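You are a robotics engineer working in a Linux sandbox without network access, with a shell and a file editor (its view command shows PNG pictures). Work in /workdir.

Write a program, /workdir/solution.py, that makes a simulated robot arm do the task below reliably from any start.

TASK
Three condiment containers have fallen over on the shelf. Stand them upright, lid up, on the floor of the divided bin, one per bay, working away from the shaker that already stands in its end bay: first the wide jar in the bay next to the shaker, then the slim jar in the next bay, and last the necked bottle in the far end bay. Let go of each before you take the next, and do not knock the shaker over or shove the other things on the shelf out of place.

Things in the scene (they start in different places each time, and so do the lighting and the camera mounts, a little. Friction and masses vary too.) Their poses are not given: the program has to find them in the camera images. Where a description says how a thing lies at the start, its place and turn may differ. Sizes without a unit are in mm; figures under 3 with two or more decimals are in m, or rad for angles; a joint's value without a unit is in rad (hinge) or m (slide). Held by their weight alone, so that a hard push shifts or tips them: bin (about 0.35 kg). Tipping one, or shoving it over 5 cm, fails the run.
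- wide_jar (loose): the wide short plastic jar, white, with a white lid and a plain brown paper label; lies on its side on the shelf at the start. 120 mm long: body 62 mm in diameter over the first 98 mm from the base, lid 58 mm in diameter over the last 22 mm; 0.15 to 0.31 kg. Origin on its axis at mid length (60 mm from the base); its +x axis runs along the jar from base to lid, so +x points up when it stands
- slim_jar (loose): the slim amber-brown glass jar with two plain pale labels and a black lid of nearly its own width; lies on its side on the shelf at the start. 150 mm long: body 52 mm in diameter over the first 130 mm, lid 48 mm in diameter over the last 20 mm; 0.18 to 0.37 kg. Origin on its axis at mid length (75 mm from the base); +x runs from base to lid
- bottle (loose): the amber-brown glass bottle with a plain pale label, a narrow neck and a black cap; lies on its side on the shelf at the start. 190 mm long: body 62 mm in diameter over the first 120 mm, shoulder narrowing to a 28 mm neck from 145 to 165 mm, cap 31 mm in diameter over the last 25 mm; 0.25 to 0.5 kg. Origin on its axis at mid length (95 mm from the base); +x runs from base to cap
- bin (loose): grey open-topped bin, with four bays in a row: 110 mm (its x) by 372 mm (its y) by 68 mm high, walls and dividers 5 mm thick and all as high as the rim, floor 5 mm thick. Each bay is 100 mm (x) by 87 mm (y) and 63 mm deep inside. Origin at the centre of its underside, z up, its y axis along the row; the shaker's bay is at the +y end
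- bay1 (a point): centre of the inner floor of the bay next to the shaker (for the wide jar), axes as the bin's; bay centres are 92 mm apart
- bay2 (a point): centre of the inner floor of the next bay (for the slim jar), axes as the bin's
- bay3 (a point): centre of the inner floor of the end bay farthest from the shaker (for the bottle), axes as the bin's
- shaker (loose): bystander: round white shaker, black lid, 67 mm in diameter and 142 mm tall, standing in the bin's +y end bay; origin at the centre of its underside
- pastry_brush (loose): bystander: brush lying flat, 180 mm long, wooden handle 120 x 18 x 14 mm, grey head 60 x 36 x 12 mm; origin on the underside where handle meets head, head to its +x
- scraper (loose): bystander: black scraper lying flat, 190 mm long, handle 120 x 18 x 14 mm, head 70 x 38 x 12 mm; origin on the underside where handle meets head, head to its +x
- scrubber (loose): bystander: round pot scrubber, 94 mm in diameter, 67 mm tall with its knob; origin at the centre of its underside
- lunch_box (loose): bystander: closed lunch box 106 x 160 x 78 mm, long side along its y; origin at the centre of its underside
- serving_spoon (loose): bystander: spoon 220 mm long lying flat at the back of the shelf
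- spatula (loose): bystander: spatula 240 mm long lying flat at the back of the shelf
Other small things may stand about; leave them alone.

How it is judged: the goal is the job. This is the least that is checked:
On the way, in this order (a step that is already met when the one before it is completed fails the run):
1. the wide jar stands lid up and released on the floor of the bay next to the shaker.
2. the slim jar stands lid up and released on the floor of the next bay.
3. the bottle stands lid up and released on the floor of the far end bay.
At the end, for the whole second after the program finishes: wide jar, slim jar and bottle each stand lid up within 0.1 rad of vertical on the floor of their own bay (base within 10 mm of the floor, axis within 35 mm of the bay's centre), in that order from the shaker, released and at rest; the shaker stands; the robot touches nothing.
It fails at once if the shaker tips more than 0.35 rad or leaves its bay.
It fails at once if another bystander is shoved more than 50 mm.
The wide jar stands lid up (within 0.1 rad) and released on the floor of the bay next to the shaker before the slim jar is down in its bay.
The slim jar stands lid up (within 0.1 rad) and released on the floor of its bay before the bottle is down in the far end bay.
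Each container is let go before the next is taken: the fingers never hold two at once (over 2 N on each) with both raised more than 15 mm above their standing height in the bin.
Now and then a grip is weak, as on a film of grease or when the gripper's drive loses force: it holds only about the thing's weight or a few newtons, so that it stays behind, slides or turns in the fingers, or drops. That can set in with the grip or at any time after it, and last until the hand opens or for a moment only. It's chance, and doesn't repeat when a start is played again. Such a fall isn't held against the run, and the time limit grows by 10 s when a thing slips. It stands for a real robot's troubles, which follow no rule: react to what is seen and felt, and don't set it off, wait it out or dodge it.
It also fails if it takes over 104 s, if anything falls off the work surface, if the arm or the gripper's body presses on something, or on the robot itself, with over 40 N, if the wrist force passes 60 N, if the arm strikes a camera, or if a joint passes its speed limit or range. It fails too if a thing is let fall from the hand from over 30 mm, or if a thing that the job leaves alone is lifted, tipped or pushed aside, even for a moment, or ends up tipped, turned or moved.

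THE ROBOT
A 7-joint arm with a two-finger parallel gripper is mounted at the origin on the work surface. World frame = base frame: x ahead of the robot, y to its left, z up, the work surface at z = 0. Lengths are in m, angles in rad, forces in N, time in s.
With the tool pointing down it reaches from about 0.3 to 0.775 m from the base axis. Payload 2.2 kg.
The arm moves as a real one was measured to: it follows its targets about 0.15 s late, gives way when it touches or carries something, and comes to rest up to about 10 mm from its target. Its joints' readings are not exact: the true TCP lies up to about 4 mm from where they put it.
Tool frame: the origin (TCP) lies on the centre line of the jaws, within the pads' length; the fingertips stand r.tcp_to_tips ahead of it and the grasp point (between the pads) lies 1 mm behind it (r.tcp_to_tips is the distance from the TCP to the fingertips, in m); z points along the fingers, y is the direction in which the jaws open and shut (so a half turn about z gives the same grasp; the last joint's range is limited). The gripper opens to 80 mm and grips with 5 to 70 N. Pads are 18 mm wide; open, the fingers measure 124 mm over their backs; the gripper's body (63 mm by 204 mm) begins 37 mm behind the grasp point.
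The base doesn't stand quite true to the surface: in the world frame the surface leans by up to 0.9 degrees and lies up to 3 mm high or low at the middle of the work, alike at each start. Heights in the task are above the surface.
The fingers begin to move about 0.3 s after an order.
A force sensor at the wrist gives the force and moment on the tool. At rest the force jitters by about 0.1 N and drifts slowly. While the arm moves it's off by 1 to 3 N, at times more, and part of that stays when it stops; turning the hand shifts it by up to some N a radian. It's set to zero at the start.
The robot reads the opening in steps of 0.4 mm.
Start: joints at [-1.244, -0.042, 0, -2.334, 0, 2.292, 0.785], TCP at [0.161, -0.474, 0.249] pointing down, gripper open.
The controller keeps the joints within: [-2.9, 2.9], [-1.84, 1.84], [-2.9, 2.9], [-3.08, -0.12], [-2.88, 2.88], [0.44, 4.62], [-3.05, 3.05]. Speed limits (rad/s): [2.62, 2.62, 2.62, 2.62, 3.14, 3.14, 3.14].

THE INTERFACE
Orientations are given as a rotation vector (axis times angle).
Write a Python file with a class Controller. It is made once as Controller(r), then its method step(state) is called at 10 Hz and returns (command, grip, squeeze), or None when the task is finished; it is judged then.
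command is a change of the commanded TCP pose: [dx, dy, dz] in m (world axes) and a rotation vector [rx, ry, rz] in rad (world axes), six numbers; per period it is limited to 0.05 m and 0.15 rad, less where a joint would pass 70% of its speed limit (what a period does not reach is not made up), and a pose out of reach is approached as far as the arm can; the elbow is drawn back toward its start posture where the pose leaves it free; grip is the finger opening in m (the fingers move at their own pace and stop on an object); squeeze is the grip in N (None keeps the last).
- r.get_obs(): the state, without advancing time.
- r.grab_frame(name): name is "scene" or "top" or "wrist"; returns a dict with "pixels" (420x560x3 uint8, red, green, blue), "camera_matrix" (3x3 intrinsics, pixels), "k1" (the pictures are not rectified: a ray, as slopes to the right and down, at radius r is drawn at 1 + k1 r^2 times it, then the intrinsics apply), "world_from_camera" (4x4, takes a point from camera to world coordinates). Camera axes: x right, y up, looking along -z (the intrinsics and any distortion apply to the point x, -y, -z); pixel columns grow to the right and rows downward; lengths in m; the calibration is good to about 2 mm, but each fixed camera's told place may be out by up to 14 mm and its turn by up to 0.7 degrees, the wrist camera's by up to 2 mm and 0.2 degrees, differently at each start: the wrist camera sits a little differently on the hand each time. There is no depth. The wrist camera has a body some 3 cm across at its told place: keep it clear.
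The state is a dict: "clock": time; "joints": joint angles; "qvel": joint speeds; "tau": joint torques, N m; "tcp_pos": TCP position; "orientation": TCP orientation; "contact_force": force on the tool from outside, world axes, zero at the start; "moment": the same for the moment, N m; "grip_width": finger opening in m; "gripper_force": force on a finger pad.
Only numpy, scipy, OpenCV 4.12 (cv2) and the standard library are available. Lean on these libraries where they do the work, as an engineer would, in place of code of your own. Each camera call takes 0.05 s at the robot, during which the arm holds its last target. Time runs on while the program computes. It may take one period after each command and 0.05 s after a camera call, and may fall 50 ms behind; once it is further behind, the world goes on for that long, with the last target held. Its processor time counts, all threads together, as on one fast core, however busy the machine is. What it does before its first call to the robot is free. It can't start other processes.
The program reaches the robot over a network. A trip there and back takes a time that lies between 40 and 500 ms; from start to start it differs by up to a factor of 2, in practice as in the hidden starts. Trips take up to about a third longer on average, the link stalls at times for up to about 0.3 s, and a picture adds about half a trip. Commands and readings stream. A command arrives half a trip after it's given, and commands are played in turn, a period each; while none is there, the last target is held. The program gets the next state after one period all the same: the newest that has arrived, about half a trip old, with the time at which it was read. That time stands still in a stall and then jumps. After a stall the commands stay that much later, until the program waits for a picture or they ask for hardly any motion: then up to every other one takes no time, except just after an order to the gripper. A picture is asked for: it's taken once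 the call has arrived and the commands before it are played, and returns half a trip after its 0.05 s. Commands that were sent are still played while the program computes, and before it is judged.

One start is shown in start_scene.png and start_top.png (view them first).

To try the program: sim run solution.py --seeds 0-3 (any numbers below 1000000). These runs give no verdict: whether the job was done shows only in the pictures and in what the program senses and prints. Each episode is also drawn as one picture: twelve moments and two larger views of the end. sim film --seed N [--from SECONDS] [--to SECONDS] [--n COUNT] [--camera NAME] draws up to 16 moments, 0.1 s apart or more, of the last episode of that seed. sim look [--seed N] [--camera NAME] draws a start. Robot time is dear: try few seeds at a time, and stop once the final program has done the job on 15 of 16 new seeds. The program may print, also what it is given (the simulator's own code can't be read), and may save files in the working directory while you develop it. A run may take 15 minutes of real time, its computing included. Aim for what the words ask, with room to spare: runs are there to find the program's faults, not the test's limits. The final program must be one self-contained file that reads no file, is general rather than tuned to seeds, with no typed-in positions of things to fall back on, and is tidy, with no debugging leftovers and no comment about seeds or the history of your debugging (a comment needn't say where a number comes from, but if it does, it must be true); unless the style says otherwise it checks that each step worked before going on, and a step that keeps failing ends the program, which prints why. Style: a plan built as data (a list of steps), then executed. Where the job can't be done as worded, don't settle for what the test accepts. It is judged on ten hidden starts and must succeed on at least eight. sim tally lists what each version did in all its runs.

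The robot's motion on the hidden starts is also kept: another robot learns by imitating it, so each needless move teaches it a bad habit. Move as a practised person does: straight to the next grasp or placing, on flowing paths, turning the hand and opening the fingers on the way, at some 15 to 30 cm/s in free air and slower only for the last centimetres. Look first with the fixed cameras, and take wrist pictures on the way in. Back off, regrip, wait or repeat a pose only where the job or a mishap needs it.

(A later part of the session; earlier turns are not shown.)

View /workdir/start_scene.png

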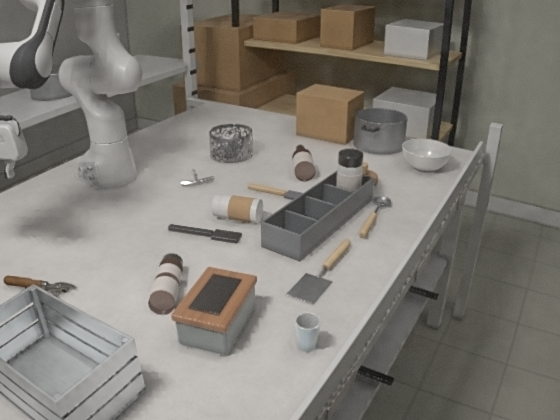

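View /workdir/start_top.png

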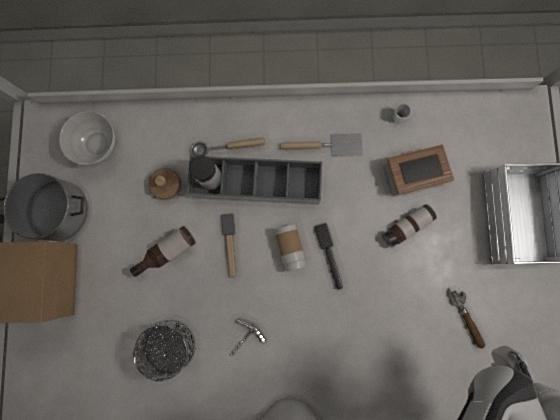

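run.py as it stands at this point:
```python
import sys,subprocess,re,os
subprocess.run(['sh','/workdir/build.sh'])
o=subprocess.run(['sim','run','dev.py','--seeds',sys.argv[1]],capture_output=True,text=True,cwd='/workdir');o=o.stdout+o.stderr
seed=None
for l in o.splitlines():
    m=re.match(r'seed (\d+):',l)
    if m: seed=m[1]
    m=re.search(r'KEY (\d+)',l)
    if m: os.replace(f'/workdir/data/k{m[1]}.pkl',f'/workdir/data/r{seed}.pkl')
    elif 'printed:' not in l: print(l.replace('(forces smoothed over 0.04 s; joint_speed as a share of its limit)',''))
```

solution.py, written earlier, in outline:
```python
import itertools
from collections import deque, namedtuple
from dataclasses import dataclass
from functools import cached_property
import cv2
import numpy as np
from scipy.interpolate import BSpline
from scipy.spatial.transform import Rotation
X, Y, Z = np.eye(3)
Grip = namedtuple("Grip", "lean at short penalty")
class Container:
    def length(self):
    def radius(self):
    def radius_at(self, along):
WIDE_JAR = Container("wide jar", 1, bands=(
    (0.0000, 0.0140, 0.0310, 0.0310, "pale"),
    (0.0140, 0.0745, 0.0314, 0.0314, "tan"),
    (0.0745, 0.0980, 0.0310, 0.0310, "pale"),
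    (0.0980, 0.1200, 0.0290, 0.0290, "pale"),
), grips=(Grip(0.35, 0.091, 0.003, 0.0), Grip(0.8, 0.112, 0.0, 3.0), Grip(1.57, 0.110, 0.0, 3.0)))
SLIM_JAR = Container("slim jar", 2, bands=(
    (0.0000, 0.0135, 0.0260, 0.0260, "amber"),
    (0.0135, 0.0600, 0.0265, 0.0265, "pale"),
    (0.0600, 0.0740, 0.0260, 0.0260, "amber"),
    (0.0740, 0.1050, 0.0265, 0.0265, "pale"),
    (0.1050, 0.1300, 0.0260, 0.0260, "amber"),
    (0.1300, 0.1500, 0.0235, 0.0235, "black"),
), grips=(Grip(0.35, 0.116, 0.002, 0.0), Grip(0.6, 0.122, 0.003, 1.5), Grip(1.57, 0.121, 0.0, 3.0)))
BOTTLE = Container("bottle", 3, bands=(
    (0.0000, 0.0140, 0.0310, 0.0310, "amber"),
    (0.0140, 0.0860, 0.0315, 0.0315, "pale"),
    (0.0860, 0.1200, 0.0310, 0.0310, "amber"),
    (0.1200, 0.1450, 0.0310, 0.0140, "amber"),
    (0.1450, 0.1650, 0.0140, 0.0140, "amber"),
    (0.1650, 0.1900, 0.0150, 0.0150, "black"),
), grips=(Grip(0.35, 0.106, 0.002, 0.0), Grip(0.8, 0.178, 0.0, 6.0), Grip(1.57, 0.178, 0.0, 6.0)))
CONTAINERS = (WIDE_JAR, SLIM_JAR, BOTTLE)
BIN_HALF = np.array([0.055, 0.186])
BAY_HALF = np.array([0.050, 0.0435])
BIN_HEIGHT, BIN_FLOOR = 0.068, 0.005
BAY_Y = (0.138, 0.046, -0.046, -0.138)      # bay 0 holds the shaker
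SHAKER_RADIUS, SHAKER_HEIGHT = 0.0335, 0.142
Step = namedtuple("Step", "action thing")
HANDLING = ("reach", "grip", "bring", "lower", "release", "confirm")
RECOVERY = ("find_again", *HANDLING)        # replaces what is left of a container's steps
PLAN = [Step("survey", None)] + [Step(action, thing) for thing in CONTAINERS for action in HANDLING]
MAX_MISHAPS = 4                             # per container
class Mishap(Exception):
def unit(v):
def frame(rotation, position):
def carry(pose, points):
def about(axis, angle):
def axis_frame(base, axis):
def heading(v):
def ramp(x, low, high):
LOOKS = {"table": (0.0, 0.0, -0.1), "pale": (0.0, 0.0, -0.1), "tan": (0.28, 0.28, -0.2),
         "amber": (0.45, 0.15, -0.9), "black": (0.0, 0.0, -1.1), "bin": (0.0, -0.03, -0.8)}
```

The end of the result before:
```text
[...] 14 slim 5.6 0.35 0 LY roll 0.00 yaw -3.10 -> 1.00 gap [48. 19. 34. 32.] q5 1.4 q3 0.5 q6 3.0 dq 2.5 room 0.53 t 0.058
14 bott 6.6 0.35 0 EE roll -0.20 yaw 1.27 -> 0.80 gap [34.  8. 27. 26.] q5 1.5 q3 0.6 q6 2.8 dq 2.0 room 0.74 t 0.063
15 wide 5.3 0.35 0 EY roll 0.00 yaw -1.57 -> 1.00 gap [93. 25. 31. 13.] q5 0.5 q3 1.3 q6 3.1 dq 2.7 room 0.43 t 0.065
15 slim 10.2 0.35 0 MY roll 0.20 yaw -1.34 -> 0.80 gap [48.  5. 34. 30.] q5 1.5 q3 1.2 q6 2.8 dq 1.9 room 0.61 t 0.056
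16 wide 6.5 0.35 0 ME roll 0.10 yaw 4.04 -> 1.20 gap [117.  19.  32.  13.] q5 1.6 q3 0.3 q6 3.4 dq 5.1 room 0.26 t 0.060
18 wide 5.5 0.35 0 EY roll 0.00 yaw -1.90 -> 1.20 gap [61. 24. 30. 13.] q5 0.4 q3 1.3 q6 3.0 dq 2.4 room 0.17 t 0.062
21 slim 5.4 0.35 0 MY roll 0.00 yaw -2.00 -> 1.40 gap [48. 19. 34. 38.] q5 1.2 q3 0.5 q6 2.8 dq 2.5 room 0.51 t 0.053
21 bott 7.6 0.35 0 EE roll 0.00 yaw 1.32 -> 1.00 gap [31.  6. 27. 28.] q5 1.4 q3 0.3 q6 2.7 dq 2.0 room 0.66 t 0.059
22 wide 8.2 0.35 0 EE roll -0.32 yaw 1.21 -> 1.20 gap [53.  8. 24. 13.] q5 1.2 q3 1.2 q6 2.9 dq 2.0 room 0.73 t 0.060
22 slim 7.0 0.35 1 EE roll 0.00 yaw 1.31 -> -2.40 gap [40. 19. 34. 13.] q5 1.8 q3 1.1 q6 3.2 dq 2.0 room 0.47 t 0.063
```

```bash
cd /workdir; time python3 run.py 0; cat > show.py <<'E'
import pickle,sys
from solution import *
np.set_printoptions(precision=1,suppress=True,linewidth=220)
log,fr=pickle.load(open(f'data/r{sys.argv[1]}.pkl','rb'))
t0,t1=map(float,sys.argv[2:4])
for l in log:
    if t0<=l['clock']<=t1:
        tool=frame(Rotation.from_rotvec(l['orientation']).as_matrix(),l['tcp_pos']);e=Arm.difference(hand_frame(l['target']),tool)
        print('%.2f'%l['clock'],l['act'][0][:5],'z%.0f'%(l['tcp_pos'][2]*1000),'e',e[:3]*1000,e[3:]*57.3,'tr',l['trim'][:3]*1000,'F',l['contact_force'],'w%.1f'%(l['grip_width']*1000),'g%.0f'%l['gripper_force'],'o%.0f'%(l['opening']*1000),'cpu%.2f'%l['cpu'] if l['cpu']>.05 else '')
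E
cat > pics.py <<'E'
import pickle,sys
from solution import *
def draw(img,view,model,pose,col):
    e=model(carry(np.linalg.inv(pose),view.eye))
    for p in view.project(carry(pose,e.points)):
        if abs(p).max()<5000: cv2.circle(img,tuple(np.round(p*16).astype(int)),18,col,-1,cv2.LINE_AA,4)
log,fr=pickle.load(open(f'data/r{sys.argv[1]}.pkl','rb'));T={c.name:c for c in CONTAINERS};ims=[]
t0,t1=map(float,sys.argv[2:4]) if len(sys.argv)>2 else (0,999)
for f in fr[3:]:
    if not t0<=f['t']<=t1: continue
    v=View(f,f['shift'].get(f['name'],0.));im=f['pixels'][...,::-1].copy();txt=f"{f['t']:.1f} {f['act'][0]}"
    for n in {x[0] for x in f['fits']}:
        b=max((x for x in f['fits'] if x[0]==n),key=lambda x:x[2])
        draw(im,v,bin_edges if n=='bin' else lambda e:container_edges(T[n],e),b[1],(0,255,255) if n=='bin' else (0,255,0));txt+=f' {n[:4]} {b[2]:.2f}/{b[3]:.2f}/{b[4]}'
    cv2.putText(im,txt,(5,18),0,.55,(255,255,255),1,cv2.LINE_AA);ims.append(im)
ims+=[ims[0]*0]*(-len(ims)%4)
cv2.imwrite('m.png',cv2.resize(np.vstack([np.hstack(ims[i:i+4]) for i in range(0,len(ims),4)]),None,fx=.8,fy=.8,interpolation=cv2.INTER_AREA))
E
python3 pics.py 0; python3 show.py 0 0 16
```

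View /workdir/m.png

```text
seed 0: ran (15.32 s, 1.22 s of it while the program computed)
  peaks : {'wrist_N': 3.47, 'joint_speed': 0.52}
      plan wide jar cost 3.0 (0.35, 0.091, 0.003, 0.0) (0, 0) [ 0.5  -0.33  0.03  0.81 -0.    0.35] yaw 1.0
    7.8 s, bring: the wide jar cannot be made out in the fingers
    9.2 s, find_again: the wide jar is not to be seen
    10.5 s, find_again: the wide jar is not to be seen
    11.8 s, find_again: the wide jar is not to be seen
    13.2 s, find_again: the wide jar is not to be seen
    Giving up: this step keeps failing.
seed 0 drawn, picture: /workdir/pics/film_28_0.png
1 run
0.00 reach z248 e [5.8 2.7 6.7] [0.3 0.1 1.9] tr [0. 0. 0.] F [0. 0. 0.] w80.5 g0 o80 cpu0.71
1.30 reach z248 e [17.8  8.2  8.4] [0.9 0.4 5.7] tr [0. 0. 0.] F [ 0.1 -0.1 -0. ] w80.5 g0 o80 
1.40 reach z248 e [35.1 16.2  7.6] [ 1.8  0.8 11.4] tr [ 0. -0.  0.] F [ 0.1  0.1 -0.2] w80.5 g0 o80 
1.50 reach z249 e [54.3 25.6  4.3] [ 2.8  1.5 18.2] tr [-0.4  0.   0.2] F [-0.9  0.4 -0.5] w80.5 g0 o80 
1.57 reach z250 e [69.6 34.3 -0.9] [ 3.8  2.4 24.3] tr [-1.6  0.3  1.2] F [-1.8 -0.1 -0.3] w80.5 g0 o80 
1.68 reach z252 e [75.9 38.5 -7. ] [ 4.3  3.3 28.4] tr [-2.3  0.7  2.4] F [-1.4 -0.5 -0.2] w80.1 g0 o80 
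1.77 reach z252 e [ 79.7  39.4 -12.3] [ 4.4  4.1 31.4] tr [-2.6  0.6  2.6] F [-1.7  1.3 -0.6] w80.1 g0 o80 
1.88 reach z252 e [ 77.4  35.3 -17. ] [ 3.9  4.9 32. ] tr [-2.9  0.3  2.5] F [ 0.3 -0.4 -0.3] w80.1 g0 o80 
1.99 reach z251 e [ 77.   31.4 -21.2] [ 3.3  5.6 31.9] tr [-3.3 -0.4  2.2] F [-0.4  1.   0.7] w80.1 g0 o80 
2.10 reach z248 e [ 79.5  30.5 -23.8] [ 2.6  6.  31.4] tr [-3.7 -1.1  1.9] F [-1.6  0.2  1.8] w80.1 g0 o80 
2.19 reach z244 e [ 87.3  33.6 -25.6] [ 2.   6.5 32.4] tr [-3.9 -1.8  1.6] F [-2.6  0.1 -0.1] w80.1 g0 o80 
2.30 reach z238 e [ 92.1  35.9 -25.8] [ 1.3  6.6 31.6] tr [-4.  -2.4  1.4] F [-2.3  0.9  1.5] w80.1 g0 o80 
2.40 reach z232 e [ 95.1  37.4 -25.9] [ 0.5  6.6 30.7] tr [-4.3 -3.   1.3] F [-2.3 -1.1 -0.9] w80.1 g0 o80 
2.49 reach z227 e [ 97.7  38.4 -26.3] [-0.2  6.6 30. ] tr [-4.4 -3.5  1.2] F [-4.  -0.6 -0.4] w80.1 g0 o80 
2.60 reach z220 e [ 95.7  36.9 -26.8] [-0.9  6.3 28.3] tr [-4.5 -4.1  1.1] F [-3.  -2.4  0.2] w80.1 g0 o80 
2.70 reach z214 e [ 95.2  36.1 -30.6] [-1.5  6.1 27.7] tr [-4.5 -4.8  0.9] F [-2.5  0.2 -1. ] w80.1 g0 o80 
2.80 reach z209 e [ 91.5  33.6 -37.8] [-2.2  5.8 27.1] tr [-4.5 -5.3  0.8] F [-1.1 -1.4 -1.5] w80.1 g0 o80 
2.90 reach z203 e [ 80.1  27.5 -46.3] [-2.6  5.4 25.3] tr [-4.3 -5.8  0.7] F [-1.9 -3.   1.3] w80.1 g0 o80 
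3.00 reach z196 e [ 62.1  18.1 -54.2] [-2.8  4.7 22. ] tr [-4.1 -6.3  0.6] F [-3.9 -4.7  1.9] w80.1 g0 o80 
3.10 reach z186 e [ 40.9   7.1 -56.1] [-2.7  3.7 17.2] tr [-4.  -6.8  0.6] F [-1.  -0.2  1.9] w80.1 g0 o80 
3.20 grip z174 e [ 20.4  -4.2 -53.1] [-2.4  2.3 11.4] tr [  6.9  -6.7 -13.8] F [-2.3 -2.8  0.8] w80.1 g0 o80 
3.56 grip z128 e [  1.3  -5.1 -22.7] [-2.  -1.4  0.9] tr [ 6.6 -5.9 -6.1] F [-2.4 -4.  -1. ] w80.1 g0 o80 
3.66 grip z128 e [ -5.5  -7.9 -44. ] [-2.1 -1.2  0.5] tr [ 5.9 -4.6 -2.2] F [-2.8 -3.4 -0. ] w80.1 g0 o80 
3.76 grip z128 e [-10.1 -10.  -59.6] [-1.8 -1.3 -0.9] tr [ 5.5 -3.9 -3. ] F [-2.4 -3.6  3.7] w80.1 g0 o80 
3.86 grip z115 e [-13.5 -11.5 -58.2] [-1.2 -1.7 -2.7] tr [ 6.2 -4.1 -3.4] F [-1.5 -2.   1.1] w80.1 g0 o80 
3.95 grip z100 e [-12.4 -10.  -49.3] [-1.2 -1.8 -3.2] tr [ 6.  -4.4 -2.4] F [-1.8 -1.7  0.2] w80.1 g0 o80 
4.05 grip z82 e [ -7.6  -5.3 -36.6] [-1.1 -1.7 -2.9] tr [ 5.6 -4.3 -2.3] F [-2.4 -3.5  0.9] w80.1 g0 o80 
4.16 grip z66 e [ -3.7  -1.8 -23.5] [-1.  -1.4 -2.5] tr [ 5.6 -3.6 -2.5] F [-2.9 -5.8 -0.3] w80.1 g0 o80 
4.26 grip z54 e [ -2.6  -1.1 -15. ] [-1.  -1.1 -2.2] tr [ 5.7 -3.3 -2.4] F [-2.4 -4.   0.6] w80.1 g0 o80 
4.36 grip z47 e [ -2.8  -0.9 -11.5] [-0.7 -0.9 -2. ] tr [ 5.4 -3.2 -2.1] F [-2.8 -2.9 -0.4] w80.1 g0 o80 
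4.46 grip z45 e [-3.   0.1 -8.7] [-0.3 -0.6 -1.8] tr [ 4.9 -2.9 -1.8] F [-2.2 -2.7  0.3] w80.1 g0 o80 
4.56 grip z43 e [-3.1  1.  -6.7] [ 0.2 -0.5 -1.5] tr [ 4.3 -2.3 -1.6] F [-2.1 -2.2  0.5] w80.1 g0 o80 
4.66 grip z40 e [-2.9  1.7 -4. ] [ 0.6 -0.4 -1.3] tr [ 4.  -1.7 -1.5] F [-2.3 -3.3  0.8] w80.1 g0 o80 
4.76 grip z37 e [-2.3  2.5 -1.4] [ 0.9 -0.3 -1.1] tr [ 3.8 -1.1 -1.6] F [-2.9 -3.3  0.4] w80.1 g0 o80 
4.83 grip z36 e [-2.   3.  -0.4] [ 1.1 -0.3 -1. ] tr [ 3.8 -0.6 -1.5] F [-2.7 -3.1  0.3] w80.1 g0 o80 
4.96 grip z36 e [-2.   3.1 -0.4] [ 1.1 -0.2 -0.7] tr [ 3.7 -0.4 -1.6] F [-2.5 -2.9  0.8] w80.1 g0 o80 
5.05 grip z36 e [-2.2  2.6 -0.4] [ 1.1 -0.1 -0.4] tr [ 3.3 -0.4 -1.9] F [-2.8 -3.   0.8] w80.1 g0 o80 
5.16 grip z36 e [-2.3  1.9 -0.2] [ 1. -0.  0.] tr [ 3.3 -0.4 -1.9] F [-3.3 -3.3  0.1] w80.1 g0 o0 
5.26 grip z36 e [-2.2  1.4 -0. ] [0.9 0.1 0.3] tr [ 3.3 -0.4 -1.9] F [-2.5 -3.2  0.9] w80.1 g0 o0 
5.36 grip z36 e [-2.1  1.2  0.2] [0.9 0.1 0.6] tr [ 3.3 -0.4 -1.9] F [-2.7 -2.7  1. ] w80.1 g0 o0 
5.46 grip z35 e [-1.9  1.1  0.4] [0.9 0.2 0.7] tr [ 3.3 -0.4 -1.9] F [-2.9 -3.2  0.8] w80.1 g0 o0 
5.56 grip z35 e [-1.7  1.1  0.5] [0.9 0.2 0.8] tr [ 3.3 -0.4 -1.9] F [-2.5 -2.9  0.8] w80.1 g0 o0 
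5.64 grip z35 e [-1.7  1.1  0.5] [0.9 0.2 0.8] tr [ 3.3 -0.4 -1.9] F [-2.6 -2.9  0.6] w79.0 g0 o0 
5.76 grip z35 e [-1.7  1.1  0.4] [0.9 0.2 0.8] tr [ 3.3 -0.4 -1.9] F [-2.5 -3.   0.6] w69.2 g0 o0 
5.84 grip z35 e [-1.7  0.9  0.4] [0.9 0.2 0.8] tr [ 3.3 -0.4 -1.9] F [-2.5 -2.8  0.9] w60.9 g0 o0 
5.96 bring z35 e [-1.7  1.1  7. ] [0.9 0.2 0.8] tr [ 2.6  0.  -1.7] F [-2.5 -2.7 -0.1] w60.1 g70 o0 
6.06 bring z35 e [-1.4  2.1 18.8] [ 1.1 -0.1  0.8] tr [ 2.2  0.2 -1.7] F [-2.3 -3.   0.1] w60.1 g70 o0 
6.16 bring z35 e [-0.5  5.8 37. ] [ 2.1 -1.   1. ] tr [ 2.   0.3 -1.6] F [-2.3 -2.9 -0. ] w60.1 g70 o0 
6.26 bring z36 e [ 1.6 15.  58.6] [ 4.4 -3.2  1.3] tr [ 1.9  0.4 -1.6] F [-2.9 -3.1 -0.4] w60.1 g70 o0 
6.36 bring z37 e [ 4.3 29.4 75.6] [ 7.8 -6.6  1.7] tr [ 1.5  0.5 -1.6] F [-3.1 -2.9 -2.4] w60.1 g70 o0 
6.44 bring z43 e [ 5.6 47.6 83.7] [ 12.5 -10.5   2.3] tr [ 0.1  0.9 -1.7] F [-3.5 -2.7 -3.6] w60.1 g70 o0 
6.55 bring z59 e [ 3.9 65.8 76.5] [ 17.2 -13.7   2.8] tr [-1.8  1.6 -1.6] F [-4.3 -5.4 -3.1] w60.1 g70 o0 
6.66 bring z83 e [ 1.9 75.3 59.1] [ 20.4 -15.7   3.3] tr [-2.8  1.9 -1.6] F [ 0.3 -4.2 -1.3] w60.1 g70 o0 
6.76 bring z105 e [ 2.5 75.4 43.1] [ 21.8 -17.3   3.6] tr [-3.7  2.  -1.4] F [-2.  -4.1  0.2] w60.1 g70 o0 
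6.86 bring z121 e [ 6.8 71.7 32.9] [ 21.6 -18.5   3.4] tr [-4.3  1.7 -1.3] F [-1.4 -3.6  1.3] w60.1 g70 o0 
6.96 bring z131 e [12.  70.5 29.1] [ 21.1 -19.    3. ] tr [-4.4  1.4 -1. ] F [-3.4 -3.1 -0.1] w60.1 g70 o0 
7.03 bring z136 e [17.  78.6 31.6] [ 22.5 -20.3   2.9] tr [-4.4  0.9 -0.7] F [-1.7 -4.3 -0.5] w60.1 g70 o0 
7.14 bring z140 e [21.4 83.9 34.8] [ 22.4 -20.1   2.5] tr [-4.1  0.6 -0.3] F [-3.3 -2.4  0.2] w60.1 g70 o0 
7.25 bring z145 e [23.6 89.5 37.9] [ 22.5 -19.4   2.4] tr [-3.8  0.2  0.3] F [-3.5 -2.4 -3.7] w60.1 g70 o0 
7.35 bring z150 e [25.1 95.7 39.9] [ 23.4 -18.8   2.7] tr [-3.7  0.   1. ] F [-1.1 -3.7 -1.1] w60.1 g70 o0 
7.46 bring z156 e [27.6 92.6 38. ] [ 23.1 -17.5   2.6] tr [-3.6 -0.4  1.8] F [-3.1 -1.1 -2.6] w60.1 g70 o0 
7.56 bring z163 e [30.2 81.2 31.2] [ 21.4 -15.8   2.2] tr [-3.5 -0.9  2.5] F [-1.7 -2.1 -4.1] w60.1 g70 o0 
7.65 bring z171 e [32.6 64.9 20.7] [ 18.8 -13.6   1.6] tr [-3.2 -1.3  3.3] F [-4.  -3.5 -3.8] w60.1 g70 o0 
7.75 find_ z180 e [27.8 40.5 11.7] [13.6 -9.8  0.6] tr [-3.2 -1.3  3.3] F [-3.8 -1.7 -2.7] w60.1 g70 o80 
8.12 find_ z188 e [11.8 -0.3  3.3] [ 3.  -1.5 -0.7] tr [-3.2 -1.3  3.3] F [-2.2 -1.7 -3.8] w60.1 g70 o80 
8.22 find_ z187 e [9.5 1.7 4.4] [ 2.3 -1.  -0.6] tr [-3.2 -1.3  3.3] F [-1.8 -2.1 -3.5] w60.1 g70 o80 
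8.32 find_ z188 e [8.4 2.9 3.6] [ 2.1 -0.7 -0.5] tr [-3.2 -1.3  3.3] F [-1.7 -3.3 -3.5] w60.1 g70 o80 
8.43 find_ z189 e [7.8 2.7 2.7] [ 1.9 -0.6 -0.6] tr [-3.2 -1.3  3.3] F [-1.7 -2.3 -3.5] w60.1 g70 o80 
8.53 find_ z190 e [7.5 2.3 1.8] [ 1.8 -0.5 -0.6] tr [-3.2 -1.3  3.3] F [-1.8 -1.5 -2. ] w65.0 g0 o80 
8.62 find_ z191 e [ 4.5 -1.5  5.3] [ 1.6 -0.4 -0.6] tr [-0.1 -0.4  3.7] F [-1.7 -2.8 -1.9] w72.6 g0 o80 
8.71 find_ z191 e [-0.7 -9.1 13.9] [ 1.5 -0.3 -0.6] tr [1.4 0.1 3.7] F [-1.6 -2.5 -1.6] w78.6 g0 o80 
8.82 find_ z191 e [ -8.1 -20.7  27.4] [ 1.4 -0.3 -0.6] tr [2.2 0.3 3.5] F [-1.8 -2.  -2.1] w79.8 g0 o80 
8.92 find_ z192 e [-17.  -33.9  43.1] [ 1.2 -0.2 -0.5] tr [2.6 0.5 3.4] F [-2.1 -1.8 -1.7] w80.1 g0 o80 
9.03 find_ z195 e [-24.8 -41.4  52.6] [ 0.7  0.2 -0.4] tr [2.6 0.9 3.6] F [-1.5 -1.7 -1.3] w80.1 g0 o80 
9.12 find_ z201 e [-29.2 -40.6  54.2] [ 0.3  0.9 -0.3] tr [1.6 2.1 4. ] F [-0.7 -1.5 -1.7] w80.1 g0 o80 
9.21 find_ z211 e [-27.4 -30.2  44. ] [-0.2  1.6  0.1] tr [1.6 2.1 4. ] F [-2.7 -3.  -4.4] w80.1 g0 o80 cpu0.18
9.92 find_ z257 e [-6.8 -2.9  3.1] [-0.7  1.7  0.9] tr [-0.4  2.4  3.4] F [-1.6 -2.  -1.8] w80.1 g0 o80 
10.03 find_ z257 e [-11.6 -10.5  12.2] [-0.7  1.7  0.9] tr [-1.5  2.6  3.1] F [-1.6 -1.9 -2.2] w80.1 g0 o80 
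10.12 find_ z257 e [-19.  -21.8  25.9] [-0.7  1.7  0.9] tr [-2.2  2.7  2.9] F [-1.2 -2.2 -1.7] w80.1 g0 o80 
10.22 find_ z257 e [-27.  -35.1  42.5] [-0.6  1.6  0.8] tr [-2.2  2.9  2.8] F [-1.8 -1.4 -2.1] w80.1 g0 o80 
10.31 find_ z259 e [-30.8 -42.4  53. ] [-0.6  1.2  0.5] tr [-2.3  3.4  3.1] F [-1.4 -2.  -2.9] w80.1 g0 o80 
10.43 find_ z269 e [-29.5 -39.2  51. ] [-0.5  0.9  0.4] tr [-3.   4.1  3.3] F [-0.8 -1.4 -2.3] w80.1 g0 o80 
10.49 find_ z278 e [-25.3 -31.4  41.9] [-0.4  0.9  0.3] tr [-3.   4.1  3.3] F [-0.6 -2.9 -2.3] w80.1 g0 o80 cpu0.24
11.22 find_ z322 e [-1.9 -4.5  2.4] [0.3 0.1 0.2] tr [-2.8  3.8  2.4] F [-1.5 -2.1 -1.8] w80.1 g0 o80 
11.36 find_ z322 e [ -6.7 -12.   11.5] [0.3 0.1 0.2] tr [-2.7  3.6  1.9] F [-1.8 -2.  -1.9] w80.1 g0 o80 
11.46 find_ z322 e [-14.1 -23.4  25.3] [0.3 0.1 0.2] tr [-2.6  3.4  1.6] F [-1.4 -2.2 -1.8] w80.1 g0 o80 
11.53 find_ z322 e [-22.7 -37.   41.7] [0.3 0.1 0.2] tr [-2.6  3.4  1.4] F [-1.5 -2.1 -2. ] w80.1 g0 o80 
11.65 find_ z323 e [-27.5 -44.5  52.5] [0.1 0.1 0.1] tr [-2.4  3.4  1.7] F [-1.  -1.2 -1.6] w80.1 g0 o80 
11.75 find_ z331 e [-28.1 -42.6  53.1] [-0.1  0.2  0.1] tr [-2.6  3.8  2.1] F [-0.8 -3.  -2.4] w80.1 g0 o80 
11.85 find_ z345 e [-22.  -29.7  39.2] [-0.2  0.4  0.2] tr [-2.6  3.8  2.1] F [-2.  -2.9 -1.3] w80.1 g0 o80 cpu0.27
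12.57 find_ z385 e [-1.9 -4.3  3. ] [0.1 0.1 0. ] tr [-2.4  3.5  1.5] F [-1.7 -1.8 -1.9] w80.1 g0 o80 
12.68 find_ z385 e [ -6.7 -11.9  12.1] [0.1 0.1 0. ] tr [-2.3  3.3  1.1] F [-1.6 -1.9 -1.8] w80.1 g0 o80 
12.78 find_ z385 e [-14.1 -23.3  25.9] [0.1 0.1 0. ] tr [-2.2  3.2  1. ] F [-1.9 -2.  -1.8] w80.1 g0 o80 
12.88 find_ z385 e [-22.6 -36.8  42.2] [0.1 0.1 0. ] tr [-2.2  3.1  1. ] F [-1.6 -1.5 -1.8] w80.1 g0 o80 
12.97 find_ z387 e [-28.2 -45.4  53.1] [0.  0.1 0.1] tr [-2.1  3.   0.9] F [-0.8 -1.5 -1.7] w80.1 g0 o80 
13.07 find_ z395 e [-28.7 -44.4  53. ] [-0.1  0.1  0.1] tr [-2.3  3.1  0.9] F [-0.2 -1.  -2.8] w80.1 g0 o80 
13.18 find_ z410 e [-21.6 -30.9  38. ] [-0.1  0.3  0.3] tr [-2.3  3.1  0.9] F [-1.2 -1.  -1.8] w80.1 g0 o80 cpu0.39

real	0m25.119s
user	0m0.061s
sys	0m0.022s
```

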